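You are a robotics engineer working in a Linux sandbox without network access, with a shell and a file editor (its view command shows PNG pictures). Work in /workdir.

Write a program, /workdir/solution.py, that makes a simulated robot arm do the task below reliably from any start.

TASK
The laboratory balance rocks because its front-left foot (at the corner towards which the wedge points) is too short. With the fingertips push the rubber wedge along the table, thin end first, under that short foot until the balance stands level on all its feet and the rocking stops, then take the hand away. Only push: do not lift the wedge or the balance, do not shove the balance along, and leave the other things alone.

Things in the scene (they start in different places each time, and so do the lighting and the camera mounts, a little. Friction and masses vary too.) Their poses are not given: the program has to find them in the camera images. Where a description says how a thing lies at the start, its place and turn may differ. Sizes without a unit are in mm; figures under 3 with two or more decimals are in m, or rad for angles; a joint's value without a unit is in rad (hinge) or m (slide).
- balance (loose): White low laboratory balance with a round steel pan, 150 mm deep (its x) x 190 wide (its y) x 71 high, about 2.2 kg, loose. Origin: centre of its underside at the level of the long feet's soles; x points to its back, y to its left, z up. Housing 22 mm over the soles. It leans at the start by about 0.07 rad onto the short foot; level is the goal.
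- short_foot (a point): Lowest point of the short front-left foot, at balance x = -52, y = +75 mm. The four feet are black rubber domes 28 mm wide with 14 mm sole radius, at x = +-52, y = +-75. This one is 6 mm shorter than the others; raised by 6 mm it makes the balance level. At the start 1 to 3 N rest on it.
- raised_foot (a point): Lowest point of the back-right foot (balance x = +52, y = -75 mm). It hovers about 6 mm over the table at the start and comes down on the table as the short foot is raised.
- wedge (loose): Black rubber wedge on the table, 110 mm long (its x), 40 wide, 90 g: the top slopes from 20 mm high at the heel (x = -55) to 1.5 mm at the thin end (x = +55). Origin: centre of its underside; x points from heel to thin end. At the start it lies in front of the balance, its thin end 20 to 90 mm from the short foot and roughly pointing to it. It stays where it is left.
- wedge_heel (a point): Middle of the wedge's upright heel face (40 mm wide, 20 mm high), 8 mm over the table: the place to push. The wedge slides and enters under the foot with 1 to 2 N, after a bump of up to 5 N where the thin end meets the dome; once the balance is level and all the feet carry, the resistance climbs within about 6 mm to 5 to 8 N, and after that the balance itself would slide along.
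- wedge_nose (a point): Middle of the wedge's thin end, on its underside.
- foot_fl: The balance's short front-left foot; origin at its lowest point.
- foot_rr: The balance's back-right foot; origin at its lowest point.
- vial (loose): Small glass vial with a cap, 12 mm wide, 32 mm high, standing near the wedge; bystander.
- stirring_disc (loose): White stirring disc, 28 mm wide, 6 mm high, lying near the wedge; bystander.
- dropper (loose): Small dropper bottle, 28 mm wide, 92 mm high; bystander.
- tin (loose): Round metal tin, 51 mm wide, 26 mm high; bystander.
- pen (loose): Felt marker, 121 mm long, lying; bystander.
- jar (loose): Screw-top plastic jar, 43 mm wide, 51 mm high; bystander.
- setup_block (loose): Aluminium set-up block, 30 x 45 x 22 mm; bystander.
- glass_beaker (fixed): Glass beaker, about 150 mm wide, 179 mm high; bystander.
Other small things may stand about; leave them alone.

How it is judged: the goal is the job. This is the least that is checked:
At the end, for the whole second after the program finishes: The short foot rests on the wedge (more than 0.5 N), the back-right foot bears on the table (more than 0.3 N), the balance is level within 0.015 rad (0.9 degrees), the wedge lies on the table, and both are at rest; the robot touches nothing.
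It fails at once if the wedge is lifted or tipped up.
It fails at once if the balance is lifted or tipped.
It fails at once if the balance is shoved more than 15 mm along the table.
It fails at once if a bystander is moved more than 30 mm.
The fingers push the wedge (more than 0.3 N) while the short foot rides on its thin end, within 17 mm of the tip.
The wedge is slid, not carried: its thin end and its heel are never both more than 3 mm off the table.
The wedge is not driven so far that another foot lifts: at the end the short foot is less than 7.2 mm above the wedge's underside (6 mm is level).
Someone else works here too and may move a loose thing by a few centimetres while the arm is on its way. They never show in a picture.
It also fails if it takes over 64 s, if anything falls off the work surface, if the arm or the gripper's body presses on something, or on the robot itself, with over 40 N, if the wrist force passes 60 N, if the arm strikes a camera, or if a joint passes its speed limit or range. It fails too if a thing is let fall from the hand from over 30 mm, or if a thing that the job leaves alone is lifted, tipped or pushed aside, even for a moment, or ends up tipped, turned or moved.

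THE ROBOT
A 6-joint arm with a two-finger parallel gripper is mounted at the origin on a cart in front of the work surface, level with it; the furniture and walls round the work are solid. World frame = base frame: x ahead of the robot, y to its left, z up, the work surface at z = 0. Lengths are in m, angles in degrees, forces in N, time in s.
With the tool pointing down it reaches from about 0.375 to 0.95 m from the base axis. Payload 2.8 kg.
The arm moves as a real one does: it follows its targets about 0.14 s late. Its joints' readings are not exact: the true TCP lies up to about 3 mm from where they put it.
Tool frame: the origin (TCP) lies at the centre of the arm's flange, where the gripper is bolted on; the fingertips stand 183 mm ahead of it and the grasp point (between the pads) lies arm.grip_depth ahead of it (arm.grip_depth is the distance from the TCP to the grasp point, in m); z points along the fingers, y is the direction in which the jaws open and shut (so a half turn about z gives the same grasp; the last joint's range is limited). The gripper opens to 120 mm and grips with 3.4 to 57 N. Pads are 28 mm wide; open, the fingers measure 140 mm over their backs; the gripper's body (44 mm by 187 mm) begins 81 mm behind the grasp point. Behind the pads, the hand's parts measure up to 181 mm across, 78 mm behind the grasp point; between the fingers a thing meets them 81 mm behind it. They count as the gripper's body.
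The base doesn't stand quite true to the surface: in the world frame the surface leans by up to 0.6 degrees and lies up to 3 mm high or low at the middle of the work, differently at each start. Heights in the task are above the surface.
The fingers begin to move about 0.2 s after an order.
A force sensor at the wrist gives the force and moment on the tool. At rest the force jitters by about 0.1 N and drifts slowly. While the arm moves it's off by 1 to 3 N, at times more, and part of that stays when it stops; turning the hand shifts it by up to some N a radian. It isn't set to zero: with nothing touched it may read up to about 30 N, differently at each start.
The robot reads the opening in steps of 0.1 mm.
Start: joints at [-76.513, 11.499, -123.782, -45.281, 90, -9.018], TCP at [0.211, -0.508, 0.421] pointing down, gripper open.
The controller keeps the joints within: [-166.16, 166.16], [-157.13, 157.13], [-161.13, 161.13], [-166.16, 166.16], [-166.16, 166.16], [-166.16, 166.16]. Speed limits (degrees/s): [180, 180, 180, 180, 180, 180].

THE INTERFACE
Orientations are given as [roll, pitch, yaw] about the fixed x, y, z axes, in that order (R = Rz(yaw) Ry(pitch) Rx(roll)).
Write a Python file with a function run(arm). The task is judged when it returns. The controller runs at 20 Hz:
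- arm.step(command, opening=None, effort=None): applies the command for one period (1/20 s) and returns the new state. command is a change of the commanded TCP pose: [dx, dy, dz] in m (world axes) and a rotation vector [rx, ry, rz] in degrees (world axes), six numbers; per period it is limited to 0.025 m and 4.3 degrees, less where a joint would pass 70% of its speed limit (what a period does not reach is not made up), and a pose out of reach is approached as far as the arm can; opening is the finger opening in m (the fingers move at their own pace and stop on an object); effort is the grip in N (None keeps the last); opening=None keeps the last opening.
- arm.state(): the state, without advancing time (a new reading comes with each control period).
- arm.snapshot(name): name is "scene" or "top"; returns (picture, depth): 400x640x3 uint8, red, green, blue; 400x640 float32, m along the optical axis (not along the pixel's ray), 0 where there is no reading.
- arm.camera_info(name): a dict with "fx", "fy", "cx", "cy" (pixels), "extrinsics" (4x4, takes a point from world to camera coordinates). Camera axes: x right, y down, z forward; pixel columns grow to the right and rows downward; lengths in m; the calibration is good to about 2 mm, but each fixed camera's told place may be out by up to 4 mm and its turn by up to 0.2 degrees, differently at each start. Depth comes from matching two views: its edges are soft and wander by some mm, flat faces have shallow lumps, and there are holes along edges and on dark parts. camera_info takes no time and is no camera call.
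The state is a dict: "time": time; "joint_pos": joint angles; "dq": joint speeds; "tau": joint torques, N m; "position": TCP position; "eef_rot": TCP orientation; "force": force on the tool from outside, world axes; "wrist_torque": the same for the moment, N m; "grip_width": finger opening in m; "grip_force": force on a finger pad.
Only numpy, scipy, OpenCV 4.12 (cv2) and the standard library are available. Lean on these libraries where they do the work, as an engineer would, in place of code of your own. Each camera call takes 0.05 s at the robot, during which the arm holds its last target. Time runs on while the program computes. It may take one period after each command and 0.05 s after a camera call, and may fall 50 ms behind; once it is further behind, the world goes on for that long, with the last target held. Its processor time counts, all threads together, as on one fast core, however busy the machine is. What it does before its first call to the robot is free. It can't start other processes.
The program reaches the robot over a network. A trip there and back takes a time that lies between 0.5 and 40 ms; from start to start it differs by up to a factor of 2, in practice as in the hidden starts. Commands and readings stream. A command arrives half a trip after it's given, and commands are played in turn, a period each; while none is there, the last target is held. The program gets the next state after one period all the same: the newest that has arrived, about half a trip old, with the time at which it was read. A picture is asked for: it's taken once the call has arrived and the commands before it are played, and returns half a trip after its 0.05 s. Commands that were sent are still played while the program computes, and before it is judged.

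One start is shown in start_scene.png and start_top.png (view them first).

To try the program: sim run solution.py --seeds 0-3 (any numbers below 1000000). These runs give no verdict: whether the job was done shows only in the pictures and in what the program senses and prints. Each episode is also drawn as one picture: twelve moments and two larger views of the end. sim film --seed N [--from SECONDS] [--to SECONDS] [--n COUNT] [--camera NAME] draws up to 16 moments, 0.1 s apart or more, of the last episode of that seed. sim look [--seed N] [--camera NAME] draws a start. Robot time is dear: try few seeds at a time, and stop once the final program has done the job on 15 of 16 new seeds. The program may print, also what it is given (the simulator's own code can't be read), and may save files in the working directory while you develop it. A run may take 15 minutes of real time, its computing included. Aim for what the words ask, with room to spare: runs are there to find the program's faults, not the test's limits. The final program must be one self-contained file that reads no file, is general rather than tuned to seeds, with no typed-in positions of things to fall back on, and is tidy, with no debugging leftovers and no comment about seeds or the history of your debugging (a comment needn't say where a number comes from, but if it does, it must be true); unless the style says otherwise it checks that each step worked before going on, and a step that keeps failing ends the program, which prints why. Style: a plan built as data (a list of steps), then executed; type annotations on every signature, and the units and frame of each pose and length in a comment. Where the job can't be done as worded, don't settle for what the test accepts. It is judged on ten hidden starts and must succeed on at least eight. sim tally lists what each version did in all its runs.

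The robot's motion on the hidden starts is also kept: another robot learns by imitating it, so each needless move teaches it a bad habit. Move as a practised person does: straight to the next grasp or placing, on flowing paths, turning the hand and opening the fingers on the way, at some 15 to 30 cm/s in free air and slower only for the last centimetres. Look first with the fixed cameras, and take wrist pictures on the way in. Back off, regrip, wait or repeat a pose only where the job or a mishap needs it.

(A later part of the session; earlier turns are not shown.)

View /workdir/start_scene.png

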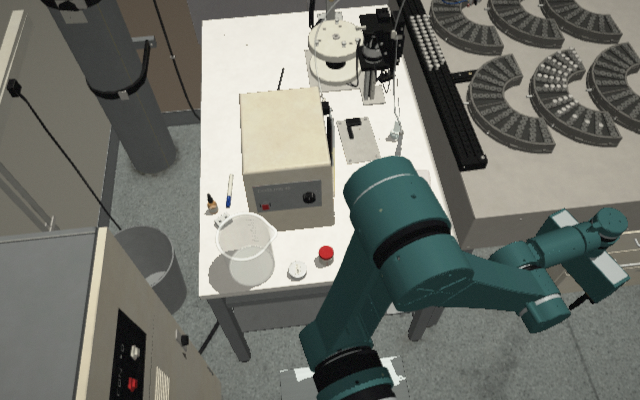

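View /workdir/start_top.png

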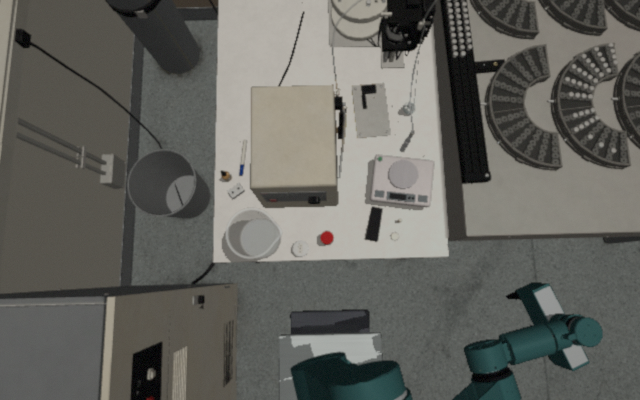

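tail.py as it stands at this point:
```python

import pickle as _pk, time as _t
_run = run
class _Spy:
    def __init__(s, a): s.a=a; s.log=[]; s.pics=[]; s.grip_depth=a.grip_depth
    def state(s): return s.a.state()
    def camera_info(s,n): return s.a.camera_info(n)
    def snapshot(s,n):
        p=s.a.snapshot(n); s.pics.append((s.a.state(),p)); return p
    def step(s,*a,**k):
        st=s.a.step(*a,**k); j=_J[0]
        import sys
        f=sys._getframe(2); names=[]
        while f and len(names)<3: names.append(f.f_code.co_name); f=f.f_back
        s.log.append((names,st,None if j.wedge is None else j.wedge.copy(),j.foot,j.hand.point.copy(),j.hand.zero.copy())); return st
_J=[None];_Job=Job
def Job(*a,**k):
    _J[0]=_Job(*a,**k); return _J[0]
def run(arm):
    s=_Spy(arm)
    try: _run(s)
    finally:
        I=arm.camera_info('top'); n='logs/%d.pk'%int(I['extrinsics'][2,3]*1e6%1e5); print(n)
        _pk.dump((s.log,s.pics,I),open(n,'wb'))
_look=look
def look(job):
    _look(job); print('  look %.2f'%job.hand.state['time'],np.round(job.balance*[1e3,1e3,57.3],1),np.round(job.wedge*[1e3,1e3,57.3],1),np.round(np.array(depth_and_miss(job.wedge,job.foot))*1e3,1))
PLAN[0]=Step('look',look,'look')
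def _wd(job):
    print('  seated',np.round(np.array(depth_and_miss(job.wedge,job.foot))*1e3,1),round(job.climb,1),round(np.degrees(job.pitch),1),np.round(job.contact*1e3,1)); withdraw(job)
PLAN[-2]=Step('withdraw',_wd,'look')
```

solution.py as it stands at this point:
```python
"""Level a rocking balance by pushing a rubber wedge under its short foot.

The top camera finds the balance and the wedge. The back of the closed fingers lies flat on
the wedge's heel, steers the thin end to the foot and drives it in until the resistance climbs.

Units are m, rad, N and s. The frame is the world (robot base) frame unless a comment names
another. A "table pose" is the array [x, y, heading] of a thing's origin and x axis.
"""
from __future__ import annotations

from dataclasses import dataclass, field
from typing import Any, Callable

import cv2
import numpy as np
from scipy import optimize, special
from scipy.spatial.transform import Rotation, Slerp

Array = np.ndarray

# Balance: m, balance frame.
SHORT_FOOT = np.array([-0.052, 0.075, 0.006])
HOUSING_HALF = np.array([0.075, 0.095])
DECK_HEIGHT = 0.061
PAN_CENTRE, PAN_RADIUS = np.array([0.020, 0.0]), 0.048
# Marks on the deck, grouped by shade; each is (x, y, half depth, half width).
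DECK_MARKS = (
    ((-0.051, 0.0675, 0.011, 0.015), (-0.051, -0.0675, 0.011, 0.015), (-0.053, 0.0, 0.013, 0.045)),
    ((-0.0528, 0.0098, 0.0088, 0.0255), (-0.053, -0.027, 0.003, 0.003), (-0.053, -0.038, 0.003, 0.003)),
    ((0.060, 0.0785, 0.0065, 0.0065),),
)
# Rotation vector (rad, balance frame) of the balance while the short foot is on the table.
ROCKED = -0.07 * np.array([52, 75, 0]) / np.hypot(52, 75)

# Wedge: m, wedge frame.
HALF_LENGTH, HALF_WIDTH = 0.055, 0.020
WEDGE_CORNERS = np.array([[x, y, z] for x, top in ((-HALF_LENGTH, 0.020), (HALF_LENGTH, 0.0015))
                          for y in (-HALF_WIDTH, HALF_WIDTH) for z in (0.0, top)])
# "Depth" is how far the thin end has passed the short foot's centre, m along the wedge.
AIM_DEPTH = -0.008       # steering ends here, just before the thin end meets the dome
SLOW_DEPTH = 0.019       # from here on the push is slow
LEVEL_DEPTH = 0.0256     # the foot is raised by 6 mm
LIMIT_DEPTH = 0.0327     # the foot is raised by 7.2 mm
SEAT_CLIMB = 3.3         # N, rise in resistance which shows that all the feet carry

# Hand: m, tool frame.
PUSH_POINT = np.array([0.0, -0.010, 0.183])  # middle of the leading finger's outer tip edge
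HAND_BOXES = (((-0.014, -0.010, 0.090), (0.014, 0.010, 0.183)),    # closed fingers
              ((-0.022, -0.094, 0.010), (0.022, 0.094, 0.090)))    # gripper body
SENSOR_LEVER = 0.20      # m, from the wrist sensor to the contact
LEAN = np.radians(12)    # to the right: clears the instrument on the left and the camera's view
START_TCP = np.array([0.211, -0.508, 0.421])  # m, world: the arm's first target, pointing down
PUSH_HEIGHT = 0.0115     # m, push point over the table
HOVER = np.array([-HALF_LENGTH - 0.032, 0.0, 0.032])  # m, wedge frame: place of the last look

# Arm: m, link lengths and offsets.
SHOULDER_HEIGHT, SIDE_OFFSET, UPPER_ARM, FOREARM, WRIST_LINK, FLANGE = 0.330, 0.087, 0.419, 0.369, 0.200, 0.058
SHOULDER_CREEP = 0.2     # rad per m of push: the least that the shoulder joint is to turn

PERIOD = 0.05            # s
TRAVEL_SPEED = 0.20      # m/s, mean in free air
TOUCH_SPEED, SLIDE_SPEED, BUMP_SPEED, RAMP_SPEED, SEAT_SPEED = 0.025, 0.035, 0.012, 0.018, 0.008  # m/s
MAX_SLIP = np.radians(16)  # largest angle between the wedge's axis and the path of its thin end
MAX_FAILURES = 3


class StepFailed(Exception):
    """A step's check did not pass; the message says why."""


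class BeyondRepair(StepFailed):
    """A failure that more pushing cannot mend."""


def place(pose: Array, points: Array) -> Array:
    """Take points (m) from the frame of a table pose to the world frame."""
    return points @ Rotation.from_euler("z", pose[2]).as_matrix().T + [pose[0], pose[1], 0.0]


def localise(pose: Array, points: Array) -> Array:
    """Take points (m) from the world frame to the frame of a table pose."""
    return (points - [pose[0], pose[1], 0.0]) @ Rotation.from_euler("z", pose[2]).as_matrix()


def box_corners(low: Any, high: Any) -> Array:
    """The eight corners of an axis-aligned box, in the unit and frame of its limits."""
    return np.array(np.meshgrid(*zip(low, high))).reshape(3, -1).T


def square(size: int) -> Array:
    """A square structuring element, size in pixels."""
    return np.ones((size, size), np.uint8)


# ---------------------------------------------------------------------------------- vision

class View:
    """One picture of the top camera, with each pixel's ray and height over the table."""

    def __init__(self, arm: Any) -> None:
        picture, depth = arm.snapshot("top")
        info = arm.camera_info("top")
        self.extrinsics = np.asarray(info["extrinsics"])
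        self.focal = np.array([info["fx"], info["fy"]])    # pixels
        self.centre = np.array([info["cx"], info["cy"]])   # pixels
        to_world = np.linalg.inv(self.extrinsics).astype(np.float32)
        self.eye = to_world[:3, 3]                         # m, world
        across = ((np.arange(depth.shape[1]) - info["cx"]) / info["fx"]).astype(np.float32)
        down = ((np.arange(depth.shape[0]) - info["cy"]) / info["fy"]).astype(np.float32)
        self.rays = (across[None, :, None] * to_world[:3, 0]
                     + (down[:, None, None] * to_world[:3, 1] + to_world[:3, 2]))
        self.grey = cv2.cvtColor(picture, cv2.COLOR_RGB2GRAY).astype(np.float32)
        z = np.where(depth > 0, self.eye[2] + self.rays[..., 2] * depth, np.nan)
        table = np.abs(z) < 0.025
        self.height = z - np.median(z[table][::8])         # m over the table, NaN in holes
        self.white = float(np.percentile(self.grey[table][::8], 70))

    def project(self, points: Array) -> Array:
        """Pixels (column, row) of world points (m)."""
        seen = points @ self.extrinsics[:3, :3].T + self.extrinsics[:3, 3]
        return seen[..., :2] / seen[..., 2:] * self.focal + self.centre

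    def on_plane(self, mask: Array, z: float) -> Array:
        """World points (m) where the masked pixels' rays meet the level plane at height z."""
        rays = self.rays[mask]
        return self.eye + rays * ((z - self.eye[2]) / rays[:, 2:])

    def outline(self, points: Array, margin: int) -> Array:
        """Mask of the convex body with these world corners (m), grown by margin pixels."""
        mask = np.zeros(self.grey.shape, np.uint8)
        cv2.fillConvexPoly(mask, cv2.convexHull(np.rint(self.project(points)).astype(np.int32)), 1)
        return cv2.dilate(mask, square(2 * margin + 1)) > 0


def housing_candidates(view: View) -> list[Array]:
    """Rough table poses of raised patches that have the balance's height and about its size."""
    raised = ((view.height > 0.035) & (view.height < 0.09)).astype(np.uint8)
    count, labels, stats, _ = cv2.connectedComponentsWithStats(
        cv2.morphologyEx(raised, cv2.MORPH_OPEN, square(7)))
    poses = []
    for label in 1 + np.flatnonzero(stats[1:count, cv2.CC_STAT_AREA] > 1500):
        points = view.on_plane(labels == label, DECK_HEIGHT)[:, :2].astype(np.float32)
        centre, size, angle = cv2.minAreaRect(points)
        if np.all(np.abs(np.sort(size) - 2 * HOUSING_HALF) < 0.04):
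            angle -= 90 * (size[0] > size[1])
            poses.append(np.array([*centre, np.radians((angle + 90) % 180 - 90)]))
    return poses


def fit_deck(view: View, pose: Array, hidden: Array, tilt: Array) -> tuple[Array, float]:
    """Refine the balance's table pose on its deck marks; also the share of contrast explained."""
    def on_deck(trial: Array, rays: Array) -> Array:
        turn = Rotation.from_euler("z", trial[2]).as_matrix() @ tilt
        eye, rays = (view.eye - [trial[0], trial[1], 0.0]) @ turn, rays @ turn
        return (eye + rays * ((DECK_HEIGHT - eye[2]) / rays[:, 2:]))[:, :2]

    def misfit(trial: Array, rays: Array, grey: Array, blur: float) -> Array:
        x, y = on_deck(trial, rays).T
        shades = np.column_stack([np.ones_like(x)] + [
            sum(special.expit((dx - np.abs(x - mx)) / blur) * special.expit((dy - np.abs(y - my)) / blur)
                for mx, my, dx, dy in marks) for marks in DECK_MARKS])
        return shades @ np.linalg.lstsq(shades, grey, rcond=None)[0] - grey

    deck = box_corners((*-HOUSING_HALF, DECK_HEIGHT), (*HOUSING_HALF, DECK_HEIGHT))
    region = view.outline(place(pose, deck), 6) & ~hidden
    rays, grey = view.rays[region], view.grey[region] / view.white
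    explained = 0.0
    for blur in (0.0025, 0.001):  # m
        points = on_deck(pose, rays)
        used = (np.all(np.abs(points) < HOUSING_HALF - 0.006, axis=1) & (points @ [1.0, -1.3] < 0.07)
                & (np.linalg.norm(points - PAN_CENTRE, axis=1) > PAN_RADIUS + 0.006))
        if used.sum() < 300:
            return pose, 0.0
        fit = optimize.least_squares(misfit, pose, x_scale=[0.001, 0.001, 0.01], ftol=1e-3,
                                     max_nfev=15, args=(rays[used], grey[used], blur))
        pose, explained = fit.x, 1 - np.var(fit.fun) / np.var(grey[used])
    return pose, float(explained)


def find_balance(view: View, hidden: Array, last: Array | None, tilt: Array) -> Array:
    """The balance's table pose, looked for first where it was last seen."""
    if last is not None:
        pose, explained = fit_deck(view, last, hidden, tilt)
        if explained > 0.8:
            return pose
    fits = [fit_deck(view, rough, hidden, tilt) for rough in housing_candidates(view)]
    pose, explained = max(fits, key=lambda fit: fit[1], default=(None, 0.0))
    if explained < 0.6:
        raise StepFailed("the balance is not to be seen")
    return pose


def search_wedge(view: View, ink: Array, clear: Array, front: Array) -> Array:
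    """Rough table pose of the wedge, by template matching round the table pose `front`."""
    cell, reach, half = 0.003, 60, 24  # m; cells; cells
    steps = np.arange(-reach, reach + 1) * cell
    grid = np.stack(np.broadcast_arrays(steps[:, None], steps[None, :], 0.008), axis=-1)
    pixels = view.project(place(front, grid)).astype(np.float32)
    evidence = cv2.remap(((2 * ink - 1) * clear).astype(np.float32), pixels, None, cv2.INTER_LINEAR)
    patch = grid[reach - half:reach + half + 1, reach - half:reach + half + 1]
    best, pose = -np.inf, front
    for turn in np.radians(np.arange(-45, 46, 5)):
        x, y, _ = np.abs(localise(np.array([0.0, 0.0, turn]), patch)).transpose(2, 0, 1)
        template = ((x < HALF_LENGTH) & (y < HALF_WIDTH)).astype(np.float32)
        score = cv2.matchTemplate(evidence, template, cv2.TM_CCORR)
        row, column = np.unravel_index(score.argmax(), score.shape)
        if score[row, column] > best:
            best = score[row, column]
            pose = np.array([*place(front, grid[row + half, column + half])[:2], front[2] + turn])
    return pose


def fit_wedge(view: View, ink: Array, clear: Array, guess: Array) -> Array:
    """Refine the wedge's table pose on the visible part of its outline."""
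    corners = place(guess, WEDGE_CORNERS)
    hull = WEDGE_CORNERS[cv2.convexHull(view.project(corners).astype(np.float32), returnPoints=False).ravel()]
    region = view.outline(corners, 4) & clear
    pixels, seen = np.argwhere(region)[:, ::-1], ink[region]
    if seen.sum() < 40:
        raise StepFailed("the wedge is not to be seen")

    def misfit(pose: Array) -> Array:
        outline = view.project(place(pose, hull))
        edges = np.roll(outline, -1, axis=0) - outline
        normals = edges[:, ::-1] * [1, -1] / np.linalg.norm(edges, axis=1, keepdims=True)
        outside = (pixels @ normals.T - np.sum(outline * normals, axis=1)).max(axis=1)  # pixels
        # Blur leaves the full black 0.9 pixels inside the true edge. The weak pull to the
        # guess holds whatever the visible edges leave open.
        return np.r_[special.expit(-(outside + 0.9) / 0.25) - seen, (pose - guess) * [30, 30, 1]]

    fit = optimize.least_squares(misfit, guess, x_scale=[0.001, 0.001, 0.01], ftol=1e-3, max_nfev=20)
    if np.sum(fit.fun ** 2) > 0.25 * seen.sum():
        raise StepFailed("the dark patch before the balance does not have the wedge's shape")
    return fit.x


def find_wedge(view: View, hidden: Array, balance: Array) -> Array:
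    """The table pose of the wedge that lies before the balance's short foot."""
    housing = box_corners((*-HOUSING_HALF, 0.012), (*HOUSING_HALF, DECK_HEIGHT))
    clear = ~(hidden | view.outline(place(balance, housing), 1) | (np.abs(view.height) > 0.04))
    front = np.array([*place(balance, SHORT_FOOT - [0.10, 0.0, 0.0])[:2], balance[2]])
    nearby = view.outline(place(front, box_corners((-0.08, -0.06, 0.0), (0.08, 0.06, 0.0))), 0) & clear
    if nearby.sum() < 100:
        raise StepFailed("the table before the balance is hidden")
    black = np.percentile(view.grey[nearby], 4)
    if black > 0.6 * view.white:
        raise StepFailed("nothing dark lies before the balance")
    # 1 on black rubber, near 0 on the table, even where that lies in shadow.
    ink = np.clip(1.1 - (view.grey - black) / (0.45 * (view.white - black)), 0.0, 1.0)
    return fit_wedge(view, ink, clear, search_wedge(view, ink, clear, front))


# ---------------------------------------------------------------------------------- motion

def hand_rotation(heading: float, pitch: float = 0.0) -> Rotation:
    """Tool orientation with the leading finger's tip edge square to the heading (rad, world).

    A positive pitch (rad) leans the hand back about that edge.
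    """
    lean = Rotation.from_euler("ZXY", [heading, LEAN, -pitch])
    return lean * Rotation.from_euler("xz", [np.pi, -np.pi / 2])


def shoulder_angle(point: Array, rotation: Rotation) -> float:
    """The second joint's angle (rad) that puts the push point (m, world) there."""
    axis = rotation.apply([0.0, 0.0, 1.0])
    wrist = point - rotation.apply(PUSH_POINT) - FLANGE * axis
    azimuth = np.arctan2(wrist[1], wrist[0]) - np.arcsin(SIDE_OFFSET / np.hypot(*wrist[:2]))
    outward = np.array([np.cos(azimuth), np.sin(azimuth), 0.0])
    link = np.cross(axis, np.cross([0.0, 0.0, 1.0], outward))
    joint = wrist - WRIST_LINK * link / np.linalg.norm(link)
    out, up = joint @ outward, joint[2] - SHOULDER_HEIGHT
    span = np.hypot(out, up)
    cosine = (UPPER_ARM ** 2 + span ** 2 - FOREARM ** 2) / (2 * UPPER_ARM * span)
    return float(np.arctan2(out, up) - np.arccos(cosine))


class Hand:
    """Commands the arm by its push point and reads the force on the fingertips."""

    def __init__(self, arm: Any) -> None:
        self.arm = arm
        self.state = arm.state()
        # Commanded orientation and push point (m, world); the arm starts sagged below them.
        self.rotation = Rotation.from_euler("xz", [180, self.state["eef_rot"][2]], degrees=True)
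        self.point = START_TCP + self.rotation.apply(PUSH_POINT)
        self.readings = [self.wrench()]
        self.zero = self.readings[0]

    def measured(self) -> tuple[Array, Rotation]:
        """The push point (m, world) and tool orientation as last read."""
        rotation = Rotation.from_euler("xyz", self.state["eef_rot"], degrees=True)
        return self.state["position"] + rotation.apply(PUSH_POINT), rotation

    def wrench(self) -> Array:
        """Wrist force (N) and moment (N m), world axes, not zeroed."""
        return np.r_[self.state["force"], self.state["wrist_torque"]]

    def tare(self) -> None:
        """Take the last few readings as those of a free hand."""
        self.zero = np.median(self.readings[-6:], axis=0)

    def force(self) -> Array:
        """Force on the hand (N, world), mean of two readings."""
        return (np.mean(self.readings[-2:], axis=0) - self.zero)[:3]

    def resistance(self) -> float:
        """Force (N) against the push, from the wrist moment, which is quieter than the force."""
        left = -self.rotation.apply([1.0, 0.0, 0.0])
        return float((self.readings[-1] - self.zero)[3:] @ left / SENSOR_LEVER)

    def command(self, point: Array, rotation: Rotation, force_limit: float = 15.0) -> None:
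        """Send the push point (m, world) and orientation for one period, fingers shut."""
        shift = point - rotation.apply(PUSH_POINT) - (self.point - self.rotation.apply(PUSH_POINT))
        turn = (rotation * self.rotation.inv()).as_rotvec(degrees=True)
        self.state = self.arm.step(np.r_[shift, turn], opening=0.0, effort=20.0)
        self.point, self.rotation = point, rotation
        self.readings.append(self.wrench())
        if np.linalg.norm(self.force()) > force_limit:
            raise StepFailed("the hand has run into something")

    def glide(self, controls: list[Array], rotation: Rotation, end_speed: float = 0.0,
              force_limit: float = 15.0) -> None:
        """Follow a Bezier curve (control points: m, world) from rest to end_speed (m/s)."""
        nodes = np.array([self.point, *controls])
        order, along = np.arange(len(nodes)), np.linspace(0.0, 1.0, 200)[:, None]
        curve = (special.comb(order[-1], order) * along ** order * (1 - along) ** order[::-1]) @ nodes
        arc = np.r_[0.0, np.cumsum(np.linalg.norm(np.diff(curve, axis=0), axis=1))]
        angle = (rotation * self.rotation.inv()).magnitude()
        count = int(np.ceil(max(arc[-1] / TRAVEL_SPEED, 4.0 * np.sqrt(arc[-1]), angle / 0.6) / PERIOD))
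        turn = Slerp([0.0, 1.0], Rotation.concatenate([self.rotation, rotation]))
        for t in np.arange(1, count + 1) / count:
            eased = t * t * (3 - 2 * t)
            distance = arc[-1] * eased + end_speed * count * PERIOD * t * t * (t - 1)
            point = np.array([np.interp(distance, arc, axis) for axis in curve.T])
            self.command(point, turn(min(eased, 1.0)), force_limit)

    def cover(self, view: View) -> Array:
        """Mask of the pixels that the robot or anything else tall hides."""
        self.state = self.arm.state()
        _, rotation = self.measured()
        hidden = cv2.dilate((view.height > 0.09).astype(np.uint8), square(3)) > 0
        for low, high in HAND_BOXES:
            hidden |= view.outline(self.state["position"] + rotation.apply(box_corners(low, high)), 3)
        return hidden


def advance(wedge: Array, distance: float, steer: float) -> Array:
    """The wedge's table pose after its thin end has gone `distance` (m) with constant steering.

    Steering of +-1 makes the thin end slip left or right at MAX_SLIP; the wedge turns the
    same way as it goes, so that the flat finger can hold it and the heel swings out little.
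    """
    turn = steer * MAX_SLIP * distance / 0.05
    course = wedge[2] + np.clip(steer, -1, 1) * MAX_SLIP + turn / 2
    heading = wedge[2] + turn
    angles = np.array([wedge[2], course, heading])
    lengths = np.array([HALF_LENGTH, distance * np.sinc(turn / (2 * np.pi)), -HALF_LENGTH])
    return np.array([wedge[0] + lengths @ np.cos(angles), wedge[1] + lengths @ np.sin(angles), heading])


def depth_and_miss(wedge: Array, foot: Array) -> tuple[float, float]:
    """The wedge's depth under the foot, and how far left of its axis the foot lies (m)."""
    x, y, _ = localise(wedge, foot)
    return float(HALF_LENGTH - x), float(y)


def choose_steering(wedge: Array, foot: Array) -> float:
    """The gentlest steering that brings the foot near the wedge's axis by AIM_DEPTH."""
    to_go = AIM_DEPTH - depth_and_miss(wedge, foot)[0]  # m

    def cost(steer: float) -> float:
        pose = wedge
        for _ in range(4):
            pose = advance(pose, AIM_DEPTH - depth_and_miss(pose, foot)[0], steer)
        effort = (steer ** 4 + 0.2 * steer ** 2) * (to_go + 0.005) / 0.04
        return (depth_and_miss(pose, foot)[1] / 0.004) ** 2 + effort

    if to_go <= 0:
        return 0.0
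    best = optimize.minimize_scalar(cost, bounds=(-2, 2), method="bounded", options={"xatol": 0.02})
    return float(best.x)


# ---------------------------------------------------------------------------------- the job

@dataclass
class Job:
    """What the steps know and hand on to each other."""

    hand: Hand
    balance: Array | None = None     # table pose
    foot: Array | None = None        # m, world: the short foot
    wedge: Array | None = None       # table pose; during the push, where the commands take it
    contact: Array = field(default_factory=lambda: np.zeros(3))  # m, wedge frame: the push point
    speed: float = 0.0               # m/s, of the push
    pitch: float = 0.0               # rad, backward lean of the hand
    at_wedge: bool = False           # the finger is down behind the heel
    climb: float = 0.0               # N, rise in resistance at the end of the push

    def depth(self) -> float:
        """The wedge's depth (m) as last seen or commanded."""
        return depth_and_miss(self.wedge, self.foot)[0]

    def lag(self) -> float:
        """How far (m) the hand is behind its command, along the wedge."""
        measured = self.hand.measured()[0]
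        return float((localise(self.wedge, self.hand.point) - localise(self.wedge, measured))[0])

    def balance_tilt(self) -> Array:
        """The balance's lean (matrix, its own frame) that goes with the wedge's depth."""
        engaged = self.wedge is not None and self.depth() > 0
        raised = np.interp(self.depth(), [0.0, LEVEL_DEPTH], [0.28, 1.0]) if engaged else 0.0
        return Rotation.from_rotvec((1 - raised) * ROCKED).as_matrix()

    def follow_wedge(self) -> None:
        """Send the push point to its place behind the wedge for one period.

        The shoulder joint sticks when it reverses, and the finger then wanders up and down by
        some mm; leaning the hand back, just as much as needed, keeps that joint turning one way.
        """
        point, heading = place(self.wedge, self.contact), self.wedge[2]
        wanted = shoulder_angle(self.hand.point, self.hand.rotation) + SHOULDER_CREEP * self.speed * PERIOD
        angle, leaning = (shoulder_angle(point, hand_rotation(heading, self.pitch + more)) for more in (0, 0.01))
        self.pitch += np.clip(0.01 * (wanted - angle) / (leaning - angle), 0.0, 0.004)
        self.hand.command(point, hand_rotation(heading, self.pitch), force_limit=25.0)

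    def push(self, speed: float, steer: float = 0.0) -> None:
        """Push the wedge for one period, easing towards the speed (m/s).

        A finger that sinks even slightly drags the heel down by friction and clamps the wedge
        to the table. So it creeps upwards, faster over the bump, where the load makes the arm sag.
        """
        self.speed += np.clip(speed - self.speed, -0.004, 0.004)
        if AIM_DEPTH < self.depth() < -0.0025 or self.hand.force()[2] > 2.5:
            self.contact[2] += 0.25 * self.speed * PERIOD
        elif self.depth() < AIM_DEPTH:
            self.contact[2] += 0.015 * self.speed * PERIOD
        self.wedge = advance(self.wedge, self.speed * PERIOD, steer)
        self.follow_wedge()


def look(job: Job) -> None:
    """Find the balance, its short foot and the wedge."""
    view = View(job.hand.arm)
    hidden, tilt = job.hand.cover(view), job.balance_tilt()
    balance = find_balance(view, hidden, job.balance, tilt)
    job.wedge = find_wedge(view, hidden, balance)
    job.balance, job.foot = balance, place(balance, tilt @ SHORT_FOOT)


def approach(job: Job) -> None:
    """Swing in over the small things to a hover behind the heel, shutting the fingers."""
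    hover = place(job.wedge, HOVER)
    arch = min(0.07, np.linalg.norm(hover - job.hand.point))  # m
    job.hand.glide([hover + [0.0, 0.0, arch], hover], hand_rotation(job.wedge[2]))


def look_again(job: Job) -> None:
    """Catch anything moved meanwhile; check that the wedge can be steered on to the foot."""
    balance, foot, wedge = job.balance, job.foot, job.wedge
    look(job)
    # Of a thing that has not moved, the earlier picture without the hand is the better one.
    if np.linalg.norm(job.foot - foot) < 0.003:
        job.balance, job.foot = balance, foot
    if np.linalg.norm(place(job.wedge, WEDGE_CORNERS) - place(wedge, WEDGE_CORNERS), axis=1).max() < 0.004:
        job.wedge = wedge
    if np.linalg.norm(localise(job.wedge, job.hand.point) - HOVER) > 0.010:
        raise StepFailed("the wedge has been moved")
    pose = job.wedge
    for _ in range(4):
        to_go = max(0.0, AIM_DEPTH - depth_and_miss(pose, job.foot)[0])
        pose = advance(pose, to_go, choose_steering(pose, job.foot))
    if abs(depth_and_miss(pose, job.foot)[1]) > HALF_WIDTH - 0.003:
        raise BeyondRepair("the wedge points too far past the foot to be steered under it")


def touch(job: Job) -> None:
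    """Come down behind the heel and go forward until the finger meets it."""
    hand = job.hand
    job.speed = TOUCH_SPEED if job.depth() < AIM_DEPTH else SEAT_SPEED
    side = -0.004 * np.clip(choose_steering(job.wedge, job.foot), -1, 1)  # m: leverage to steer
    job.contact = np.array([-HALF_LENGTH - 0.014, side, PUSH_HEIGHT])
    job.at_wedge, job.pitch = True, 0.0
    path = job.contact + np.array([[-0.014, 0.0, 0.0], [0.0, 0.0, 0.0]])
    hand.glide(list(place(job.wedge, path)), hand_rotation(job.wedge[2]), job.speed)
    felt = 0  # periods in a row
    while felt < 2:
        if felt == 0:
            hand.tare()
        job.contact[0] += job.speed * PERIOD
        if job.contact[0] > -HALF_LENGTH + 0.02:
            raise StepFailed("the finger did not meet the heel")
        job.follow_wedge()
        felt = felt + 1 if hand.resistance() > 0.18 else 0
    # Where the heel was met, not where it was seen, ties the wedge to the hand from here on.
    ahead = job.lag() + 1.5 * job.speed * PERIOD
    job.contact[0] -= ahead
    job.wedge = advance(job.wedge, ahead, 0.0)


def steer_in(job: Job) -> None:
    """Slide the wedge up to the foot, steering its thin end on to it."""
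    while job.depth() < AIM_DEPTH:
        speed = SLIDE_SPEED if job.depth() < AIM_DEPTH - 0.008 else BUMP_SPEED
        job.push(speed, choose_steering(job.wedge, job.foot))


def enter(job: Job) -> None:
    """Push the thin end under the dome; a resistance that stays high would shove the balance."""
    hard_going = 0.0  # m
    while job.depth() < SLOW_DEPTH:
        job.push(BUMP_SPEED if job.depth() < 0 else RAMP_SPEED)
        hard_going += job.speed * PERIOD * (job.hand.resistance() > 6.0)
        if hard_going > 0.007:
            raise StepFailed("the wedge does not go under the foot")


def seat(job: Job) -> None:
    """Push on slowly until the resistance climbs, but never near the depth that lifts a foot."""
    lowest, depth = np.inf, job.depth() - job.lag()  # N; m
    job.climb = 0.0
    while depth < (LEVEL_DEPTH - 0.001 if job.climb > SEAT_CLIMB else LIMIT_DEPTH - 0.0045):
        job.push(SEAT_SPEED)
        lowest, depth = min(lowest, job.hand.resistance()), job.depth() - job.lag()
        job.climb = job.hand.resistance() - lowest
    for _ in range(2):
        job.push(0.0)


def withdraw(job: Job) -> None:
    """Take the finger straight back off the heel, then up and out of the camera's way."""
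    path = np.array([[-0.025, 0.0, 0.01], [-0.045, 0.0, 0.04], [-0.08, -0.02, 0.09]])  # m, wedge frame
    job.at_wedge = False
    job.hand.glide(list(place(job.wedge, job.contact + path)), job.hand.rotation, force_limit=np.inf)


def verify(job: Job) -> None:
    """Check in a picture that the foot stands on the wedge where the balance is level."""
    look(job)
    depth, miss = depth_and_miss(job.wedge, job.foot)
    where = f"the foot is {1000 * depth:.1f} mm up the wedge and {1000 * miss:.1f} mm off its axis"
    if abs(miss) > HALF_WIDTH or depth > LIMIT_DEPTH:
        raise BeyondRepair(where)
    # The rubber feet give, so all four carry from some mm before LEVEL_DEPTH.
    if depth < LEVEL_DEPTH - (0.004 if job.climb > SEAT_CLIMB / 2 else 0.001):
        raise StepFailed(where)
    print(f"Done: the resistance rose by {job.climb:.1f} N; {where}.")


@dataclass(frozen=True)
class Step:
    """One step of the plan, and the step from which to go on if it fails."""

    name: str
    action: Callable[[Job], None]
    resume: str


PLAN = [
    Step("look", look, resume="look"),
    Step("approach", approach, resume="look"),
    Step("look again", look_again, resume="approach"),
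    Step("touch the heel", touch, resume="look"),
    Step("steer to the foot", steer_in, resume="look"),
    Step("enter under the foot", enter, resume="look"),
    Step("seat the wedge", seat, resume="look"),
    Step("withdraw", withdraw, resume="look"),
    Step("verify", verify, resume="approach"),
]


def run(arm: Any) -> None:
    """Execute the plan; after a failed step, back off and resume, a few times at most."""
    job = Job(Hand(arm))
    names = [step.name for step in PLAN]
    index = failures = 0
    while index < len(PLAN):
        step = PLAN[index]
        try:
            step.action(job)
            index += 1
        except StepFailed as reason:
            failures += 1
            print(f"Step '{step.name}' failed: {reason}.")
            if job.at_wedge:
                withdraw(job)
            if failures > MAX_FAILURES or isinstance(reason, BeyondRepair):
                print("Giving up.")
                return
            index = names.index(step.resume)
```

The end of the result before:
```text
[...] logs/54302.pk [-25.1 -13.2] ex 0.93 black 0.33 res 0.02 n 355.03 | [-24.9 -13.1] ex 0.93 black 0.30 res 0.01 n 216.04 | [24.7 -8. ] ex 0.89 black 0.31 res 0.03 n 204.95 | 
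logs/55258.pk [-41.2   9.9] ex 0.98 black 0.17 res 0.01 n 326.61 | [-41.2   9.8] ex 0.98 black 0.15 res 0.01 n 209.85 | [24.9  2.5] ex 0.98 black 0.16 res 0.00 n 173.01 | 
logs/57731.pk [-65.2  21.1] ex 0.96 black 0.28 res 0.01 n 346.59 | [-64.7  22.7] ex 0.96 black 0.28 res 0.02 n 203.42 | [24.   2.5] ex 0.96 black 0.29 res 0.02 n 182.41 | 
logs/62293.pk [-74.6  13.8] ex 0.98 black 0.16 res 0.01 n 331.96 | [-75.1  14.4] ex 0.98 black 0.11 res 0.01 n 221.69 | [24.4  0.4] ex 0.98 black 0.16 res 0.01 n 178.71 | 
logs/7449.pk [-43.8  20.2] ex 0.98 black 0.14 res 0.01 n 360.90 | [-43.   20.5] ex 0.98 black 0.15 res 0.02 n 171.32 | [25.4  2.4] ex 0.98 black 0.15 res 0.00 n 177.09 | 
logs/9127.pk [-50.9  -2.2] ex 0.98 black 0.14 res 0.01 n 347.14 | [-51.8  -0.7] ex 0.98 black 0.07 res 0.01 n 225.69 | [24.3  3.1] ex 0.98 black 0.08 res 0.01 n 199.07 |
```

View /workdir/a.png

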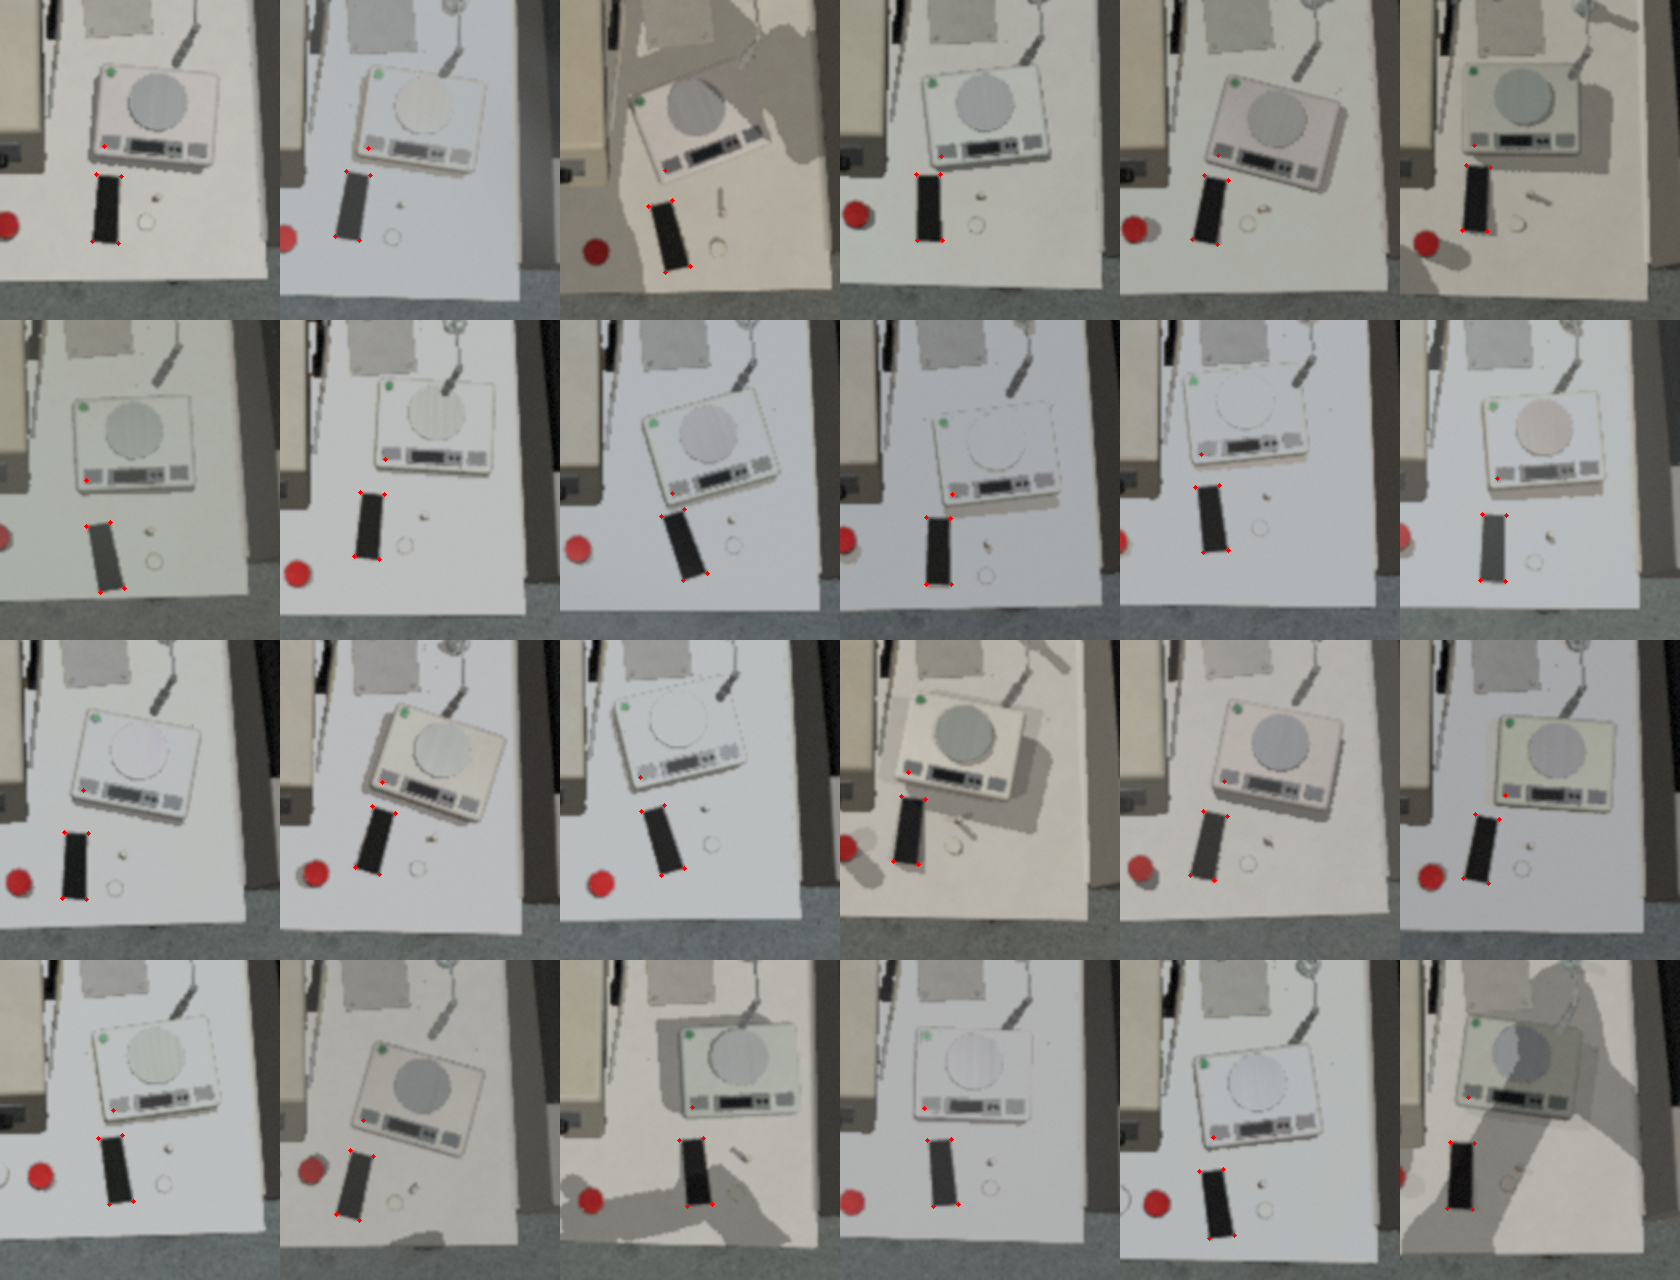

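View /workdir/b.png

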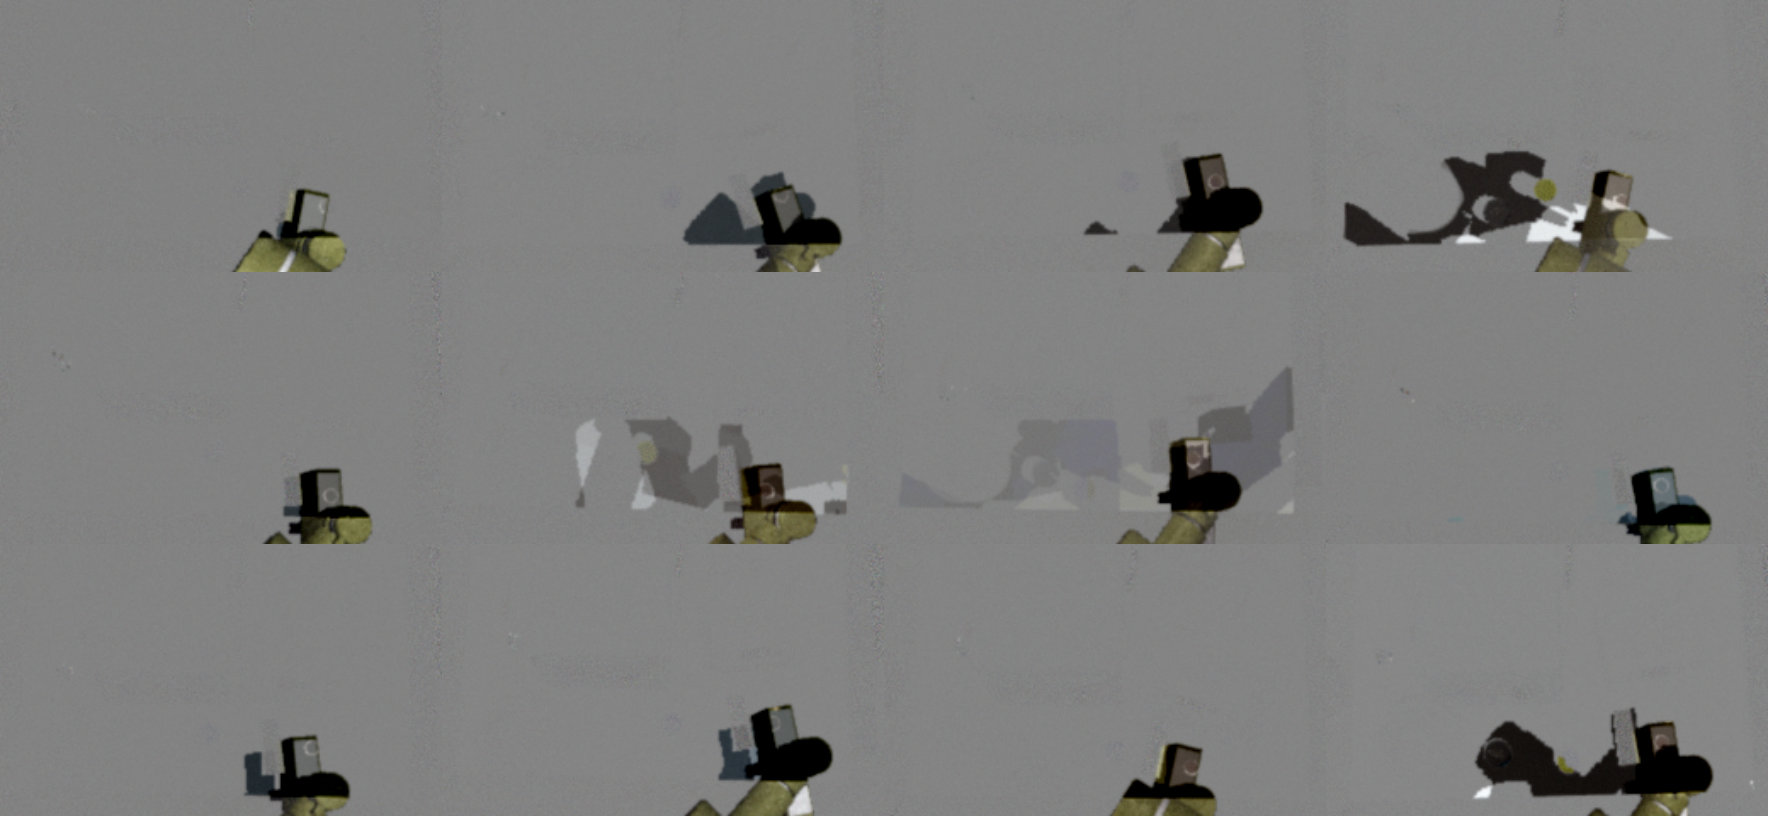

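```bash
cd /workdir; python3 - <<'E'
s=open('solution.py').read()
def rep(a,b):
    global s
    assert s.count(a)==1,a
    s=s.replace(a,b)
def between(a,b,new):
    global s
    i=s.index(a);j=s.index(b,i) if b else len(s)
    s=s[:i]+new+s[j:]
# vision
rep('''    rays, grey = view.rays[region], view.grey[region] / view.white
''','''    lighting = cv2.morphologyEx(view.grey, cv2.MORPH_CLOSE, square(13))  # shadows without the marks
    rays, grey = view.rays[region], view.grey[region] / (lighting[region] + 1.0)
''')
rep('''    def outline(self''','''    def ink(self, grey: Array, black: Array | float) -> Array:
        """1 for grey levels like the rubber's `black`, near 0 for the table, even in shadow."""
        return np.clip(1.1 - (grey - black) / (0.45 * np.maximum(self.white - black, 1.0)), 0.0, 1.0)

    def outline(self''')
rep('def fit_wedge(view: View, ink: Array, clear','def fit_wedge(view: View, clear')
between('    region = view.outline(corners, 4)','\n    def misfit(pose','''    inside = view.outline(place(guess, WEDGE_CORNERS * [0.85, 0.6, 1.0]), 0) & clear
    if inside.sum() < 30:
        raise StepFailed("the wedge is hidden")
    region = view.outline(corners, 4) & clear
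    # Glare can make the rubber lighter at one end than at the other.
    along_inside, along = (localise(guess, view.on_plane(mask, 0.008))[:, 0] for mask in (inside, region))
    black = np.polyval(np.polyfit(along_inside, view.grey[inside], 1), along)
    pixels, seen = np.argwhere(region)[:, ::-1], view.ink(view.grey[region], black)
''')
between('    # 1 on black rubber','\n\n# ------','''    ink = view.ink(view.grey, max(black, (black + 0.3 * view.white) / 2))
    return fit_wedge(view, clear, search_wedge(view, ink, clear, front))
''')
# steering
rep('MAX_SLIP = np.radians(16)','MAX_SLIP = np.radians(22)')
rep('distance / 0.05','distance / 0.07')
rep('''        return (depth_and_miss(pose, foot)[1] / 0.004) ** 2 + effort''','''        miss = depth_and_miss(pose, foot)[1]
        return (miss / 0.004) ** 2 + (miss / 0.010) ** 6 + effort''')
rep('AIM_DEPTH = -0.008 ','AIM_DEPTH = -0.007 ')
rep('if AIM_DEPTH < self.depth() < -0.0025 or','if -0.008 < self.depth() < -0.002 or')
between('    job.speed = TOUCH_SPEED if','    job.contact = np','''    steer = np.clip(choose_steering(job.wedge, job.foot), -1, 1)
    # Hard steering needs leverage, and all the room there is: touch off centre and more slowly.
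    side = -0.006 * steer  # m
    job.speed = TOUCH_SPEED * (1 - 0.4 * steer ** 2) if job.depth() < AIM_DEPTH else SEAT_SPEED
''')
rep('''        speed = SLIDE_SPEED if job.depth() < AIM_DEPTH - 0.008 else BUMP_SPEED
        job.push(speed, choose_steering(job.wedge, job.foot))''','''        steer = choose_steering(job.wedge, job.foot)
        speed = SLIDE_SPEED / (1 + 0.5 * steer ** 2) if job.depth() < AIM_DEPTH - 0.008 else BUMP_SPEED
        job.push(speed, steer)''')
# plan
between('def look_again','def touch','''def look_again(job: Job) -> None:
    """Catch anything that was moved while the arm was on its way."""
    balance, foot, wedge = job.balance, job.foot, job.wedge
    try:
        look(job)
    except StepFailed as reason:
        print(f"Going by the earlier picture: {reason}.")
    # Of a thing that has not moved, the earlier picture, without the hand in it, is the better one.
    if np.linalg.norm(job.foot - foot) < 0.003:
        job.balance, job.foot = balance, foot
    shifts = place(job.wedge, WEDGE_CORNERS) - place(wedge, WEDGE_CORNERS)  # m
    if np.linalg.norm(shifts, axis=1).max() < 0.004:
        job.wedge = wedge
    if np.linalg.norm(localise(job.wedge, job.hand.point) - HOVER) > 0.010:
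        raise StepFailed("the wedge has been moved")


def check_aim(job: Job) -> None:
    """Check that steering can bring the thin end on to the foot."""
    pose = job.wedge
    for _ in range(4):
        to_go = max(0.0, AIM_DEPTH - depth_and_miss(pose, job.foot)[0])
        pose = advance(pose, to_go, choose_steering(pose, job.foot))
    if abs(depth_and_miss(pose, job.foot)[1]) > HALF_WIDTH:
        raise BeyondRepair("the wedge points too far past the foot to be steered under it")


''')
rep('''    """Check in a picture that the foot stands on the wedge where the balance is level."""
    look(job)
''','''    """Check that the foot stands on the wedge where the balance is level."""
''')
rep('''    Step("touch the heel"''','''    Step("check the aim", check_aim, resume="look"),
    Step("touch the heel"''')
rep('''    Step("verify"''','''    Step("look at the result", look, resume="look at the result"),
    Step("verify"''')
open('solution.py','w').write(s)
t=open('tail.py').read().replace("PLAN[-2]=Step('withdraw',_wd,'look')","PLAN[-3]=Step('withdraw',_wd,'look');PLAN[-2]=Step('look at the result',look,'look at the result')");open('tail.py','w').write(t)
E
python3 marg.py | cut -c1-200
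python3 - <<'E'
import solution as S,numpy as np
for a in(20,25,30,40,55,75):
  o=[]
  for e in(5,10,15,20,25,30,40,50):
    w=np.array([0,0,0.]);f=np.array([.055+a/1e3,e/1e3,0]);w=S.advance(w,.003,0);sw=0
    while S.depth_and_miss(w,f)[0]<S.AIM_DEPTH:
        w=S.advance(w,.001,S.choose_steering(w,f));sw=max(sw,-S.place(w,np.array([-.055,0,0]))[1])
    o.append('%4.1f/%2.0f/%2.0f'%(S.depth_and_miss(w,f)[1]*1e3,np.degrees(w[2]),sw*1e3))
  print(a,*o)
E
for n in $(seq 100 123); do sim look --seed $n --camera top >/dev/null; done; ls pics | head -60
```

```text
data/k20857.pk [-47.1   8.8] ex 0.97 black 0.15 res 0.01 n 344.15 | 
data/k20895.pk [-45.3  -9.1] ex 0.97 black 0.34 res 0.01 n 347.46 | 
data/k21799.pk [-51.3 -21. ] ex 0.95 black 0.14 res 0.01 n 348.49 | 
data/k23646.pk [-30.5 -21.1] ex 0.97 black 0.13 res 0.01 n 339.51 | 
data/k25404.pk [-37.8   3.8] ex 0.98 black 0.13 res 0.01 n 331.48 | 
data/k26797.pk [-35.4   8.9] ex 0.95 black 0.14 res 0.01 n 342.07 | 
data/k28144.pk [-73.4   6.2] ex 0.96 black 0.37 res 0.01 n 366.06 | 
data/k31612.pk [-60.4 -15.6] ex 0.98 black 0.19 res 0.01 n 323.82 | 
data/k32901.pk [-32.  -10.9] ex 0.98 black 0.17 res 0.01 n 337.55 | 
data/k34199.pk [-39.5 -22.2] ex 0.98 black 0.17 res 0.01 n 338.73 | 
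data/k35750.pk [-54.1   4.5] ex 0.98 black 0.20 res 0.01 n 331.87 | 
data/k35874.pk [-61.1  -3.8] ex 0.97 black 0.39 res 0.01 n 343.76 | 
data/k37465.pk [-71.8  -9.3] ex 0.97 black 0.14 res 0.01 n 325.13 | 
data/k42414.pk [-43.9  15.8] ex 0.98 black 0.16 res 0.01 n 318.98 | 
data/k47551.pk [-56.4   4.6] ex 0.98 black 0.20 res 0.01 n 332.69 | 
data/k47618.pk [-42.8  13.6] ex 0.97 black 0.16 res 0.02 n 352.56 | 
data/k50243.pk [-56.9  -3.8] ex 0.95 black 0.30 res 0.02 n 346.95 | 
data/k50643.pk [-41.6 -22.4] ex 0.98 black 0.14 res 0.01 n 320.44 | 
data/k50896.pk [-45.2 -10. ] ex 0.98 black 0.17 res 0.01 n 331.25 | 
data/k53164.pk [-56.6  10.4] ex 0.98 black 0.31 res 0.01 n 330.80 | 
data/k64391.pk [-53.5  -6.6] ex 0.98 black 0.11 res 0.01 n 348.81 | 
data/k68648.pk [-56.1  20.4] ex 0.98 black 0.29 res 0.01 n 333.74 | 
data/k9045.pk [-54.1  -9.4] ex 0.97 black 0.14 res 0.01 n 343.91 | 
data/k9544.pk [-76.4  -5.6] ex 0.97 black 0.09 res 0.01 n 351.48 | 
logs/35372.pk [-62.    7.6] ex 0.98 black 0.21 res 0.01 n 345.47 | [-61.4   7.8] ex 0.98 black 0.27 res 0.01 n 185.92 | [23.9  1.4] ex 0.98 black 0.41 res 0.01 n 195.40 | 
logs/40676.pk [-70.2   6.3] ex 0.98 black 0.27 res 0.01 n 343.89 | [-70.3   8.5] ex 0.98 black 0.25 res 0.01 n 229.01 | [24.9  0.8] ex 0.98 black 0.27 res 0.00 n 182.35 | 
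logs/41277.pk [-44.2  21.4] ex 0.95 black 0.32 res 0.01 n 352.98 | [-43.8  21.7] ex 0.95 black 0.31 res 0.02 n 206.54 | [23.7  6.8] ex 0.96 black 0.31 res 0.02 n 185.74 | 
logs/49387.pk [-36.8 -23.9] ex 0.98 black 0.16 res 0.03 n 360.04 | [-36.5 -21.7] ex 0.98 black 0.16 res 0.01 n 160.08 | [ 25.5 -13.4] ex 0.98 black 0.15 res 0.01 n 170.90 | 
logs/49900.pk [-52.4  -2.5] ex 0.98 black 0.15 res 0.01 n 332.27 | [-52.2  -2.5] ex 0.98 black 0.10 res 0.01 n 228.48 | [25.2  2.2] ex 0.98 black 0.15 res 0.00 n 183.43 | 
logs/53619.pk [-63.9  16.4] ex 0.96 black 0.13 res 0.01 n 342.73 | [-63.3  17.8] ex 0.96 black 0.11 res 0.01 n 242.33 | [23.2  1.9] ex 0.96 black 0.13 res 0.02 n 202.59 | 
logs/54302.pk [-25.2 -13.1] ex 0.94 black 0.33 res 0.02 n 355.86 | [-25.2 -12.8] ex 0.94 black 0.30 res 0.01 n 218.29 | [24.6 -7.9] ex 0.93 black 0.31 res 0.04 n 207.41 | 
logs/55258.pk [-41.2   9.8] ex 0.98 black 0.17 res 0.01 n 328.53 | [-41.    9.8] ex 0.98 black 0.15 res 0.01 n 213.26 | [24.9  2.5] ex 0.98 black 0.16 res 0.00 n 173.29 | 
logs/57731.pk [-65.   20.8] ex 0.96 black 0.28 res 0.01 n 350.30 | [-64.4  21.8] ex 0.96 black 0.28 res 0.01 n 202.03 | [23.9  2.3] ex 0.96 black 0.29 res 0.02 n 182.32 | 
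logs/62293.pk [-74.6  13.8] ex 0.97 black 0.16 res 0.01 n 333.90 | [-74.6  14.1] ex 0.97 black 0.11 res 0.01 n 229.16 | [24.5  0.4] ex 0.98 black 0.16 res 0.01 n 177.97 | 
logs/7449.pk [-43.9  20.2] ex 0.97 black 0.14 res 0.01 n 365.22 | [-43.   20.4] ex 0.97 black 0.15 res 0.02 n 172.99 | [25.   2.4] ex 0.98 black 0.15 res 0.00 n 177.77 | 
logs/9127.pk [-50.9  -2.1] ex 0.98 black 0.14 res 0.01 n 348.74 | [-51.8  -0.6] ex 0.98 black 0.07 res 0.01 n 227.99 | [24.2  3.2] ex 0.98 black 0.08 res 0.01 n 200.78 | 
20  1.7/ 2/ 1  5.1/ 4/ 2  9.7/ 4/ 2 13.9/ 6/ 5 17.5/ 9/10 21.9/10/12 30.4/12/14 38.3/14/16
25  0.9/ 3/ 2  2.9/ 5/ 3  7.0/ 6/ 3 11.2/ 7/ 5 14.5/10/10 17.8/14/15 25.6/17/18 32.8/20/21
30  0.6/ 3/ 2  1.9/ 5/ 3  4.5/ 7/ 4  8.7/ 8/ 5 11.9/11/ 9 14.6/15/15 20.9/21/21 27.4/25/24
40  0.3/ 3/ 1  0.9/ 6/ 2  1.8/ 8/ 4  3.2/11/ 5  7.0/12/ 5  9.9/14/ 9 13.6/23/19 17.2/32/27
55  0.1/ 3/ 1  0.4/ 6/ 2  0.8/ 8/ 3  1.3/11/ 3  1.9/13/ 4  2.5/16/ 5  7.4/20/ 8 10.3/27/15
75  0.1/ 3/ 1  0.2/ 5/ 1  0.3/ 8/ 2  0.6/10/ 2  0.8/13/ 3  1.1/15/ 3  1.8/20/ 4  2.5/25/ 5
film_17_10.png
film_17_11.png
film_17_12.png
film_17_13.png
film_17_14.png
film_17_15.png
film_17_8.png
film_17_9.png
film_20_11.png
film_20_12.png
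film_20_13.png
film_24_11.png
film_24_12.png
film_24_13.png
film_24_14.png
film_28_11.png
film_28_12.png
film_28_13.png
film_28_14.png
film_32_11.png
film_32_12.png
film_32_13.png
film_32_14.png
film_40_20.png
film_40_21.png
film_40_22.png
film_40_23.png
film_40_24.png
film_40_25.png
film_40_26.png
film_40_27.png
film_9_0.png
look_10.png
look_11.png
look_12.png
look_13.png
look_14.png
look_15.png
look_16.png
look_17.png
look_18.png
look_19.png
look_2.png
look_20.png
look_21.png
look_22.png
look_23.png
look_24.png
look_25.png
look_3.png
look_4.png
look_5.png
look_6.png
look_7.png
look_8.png
look_9.png
part_0_0.png
```

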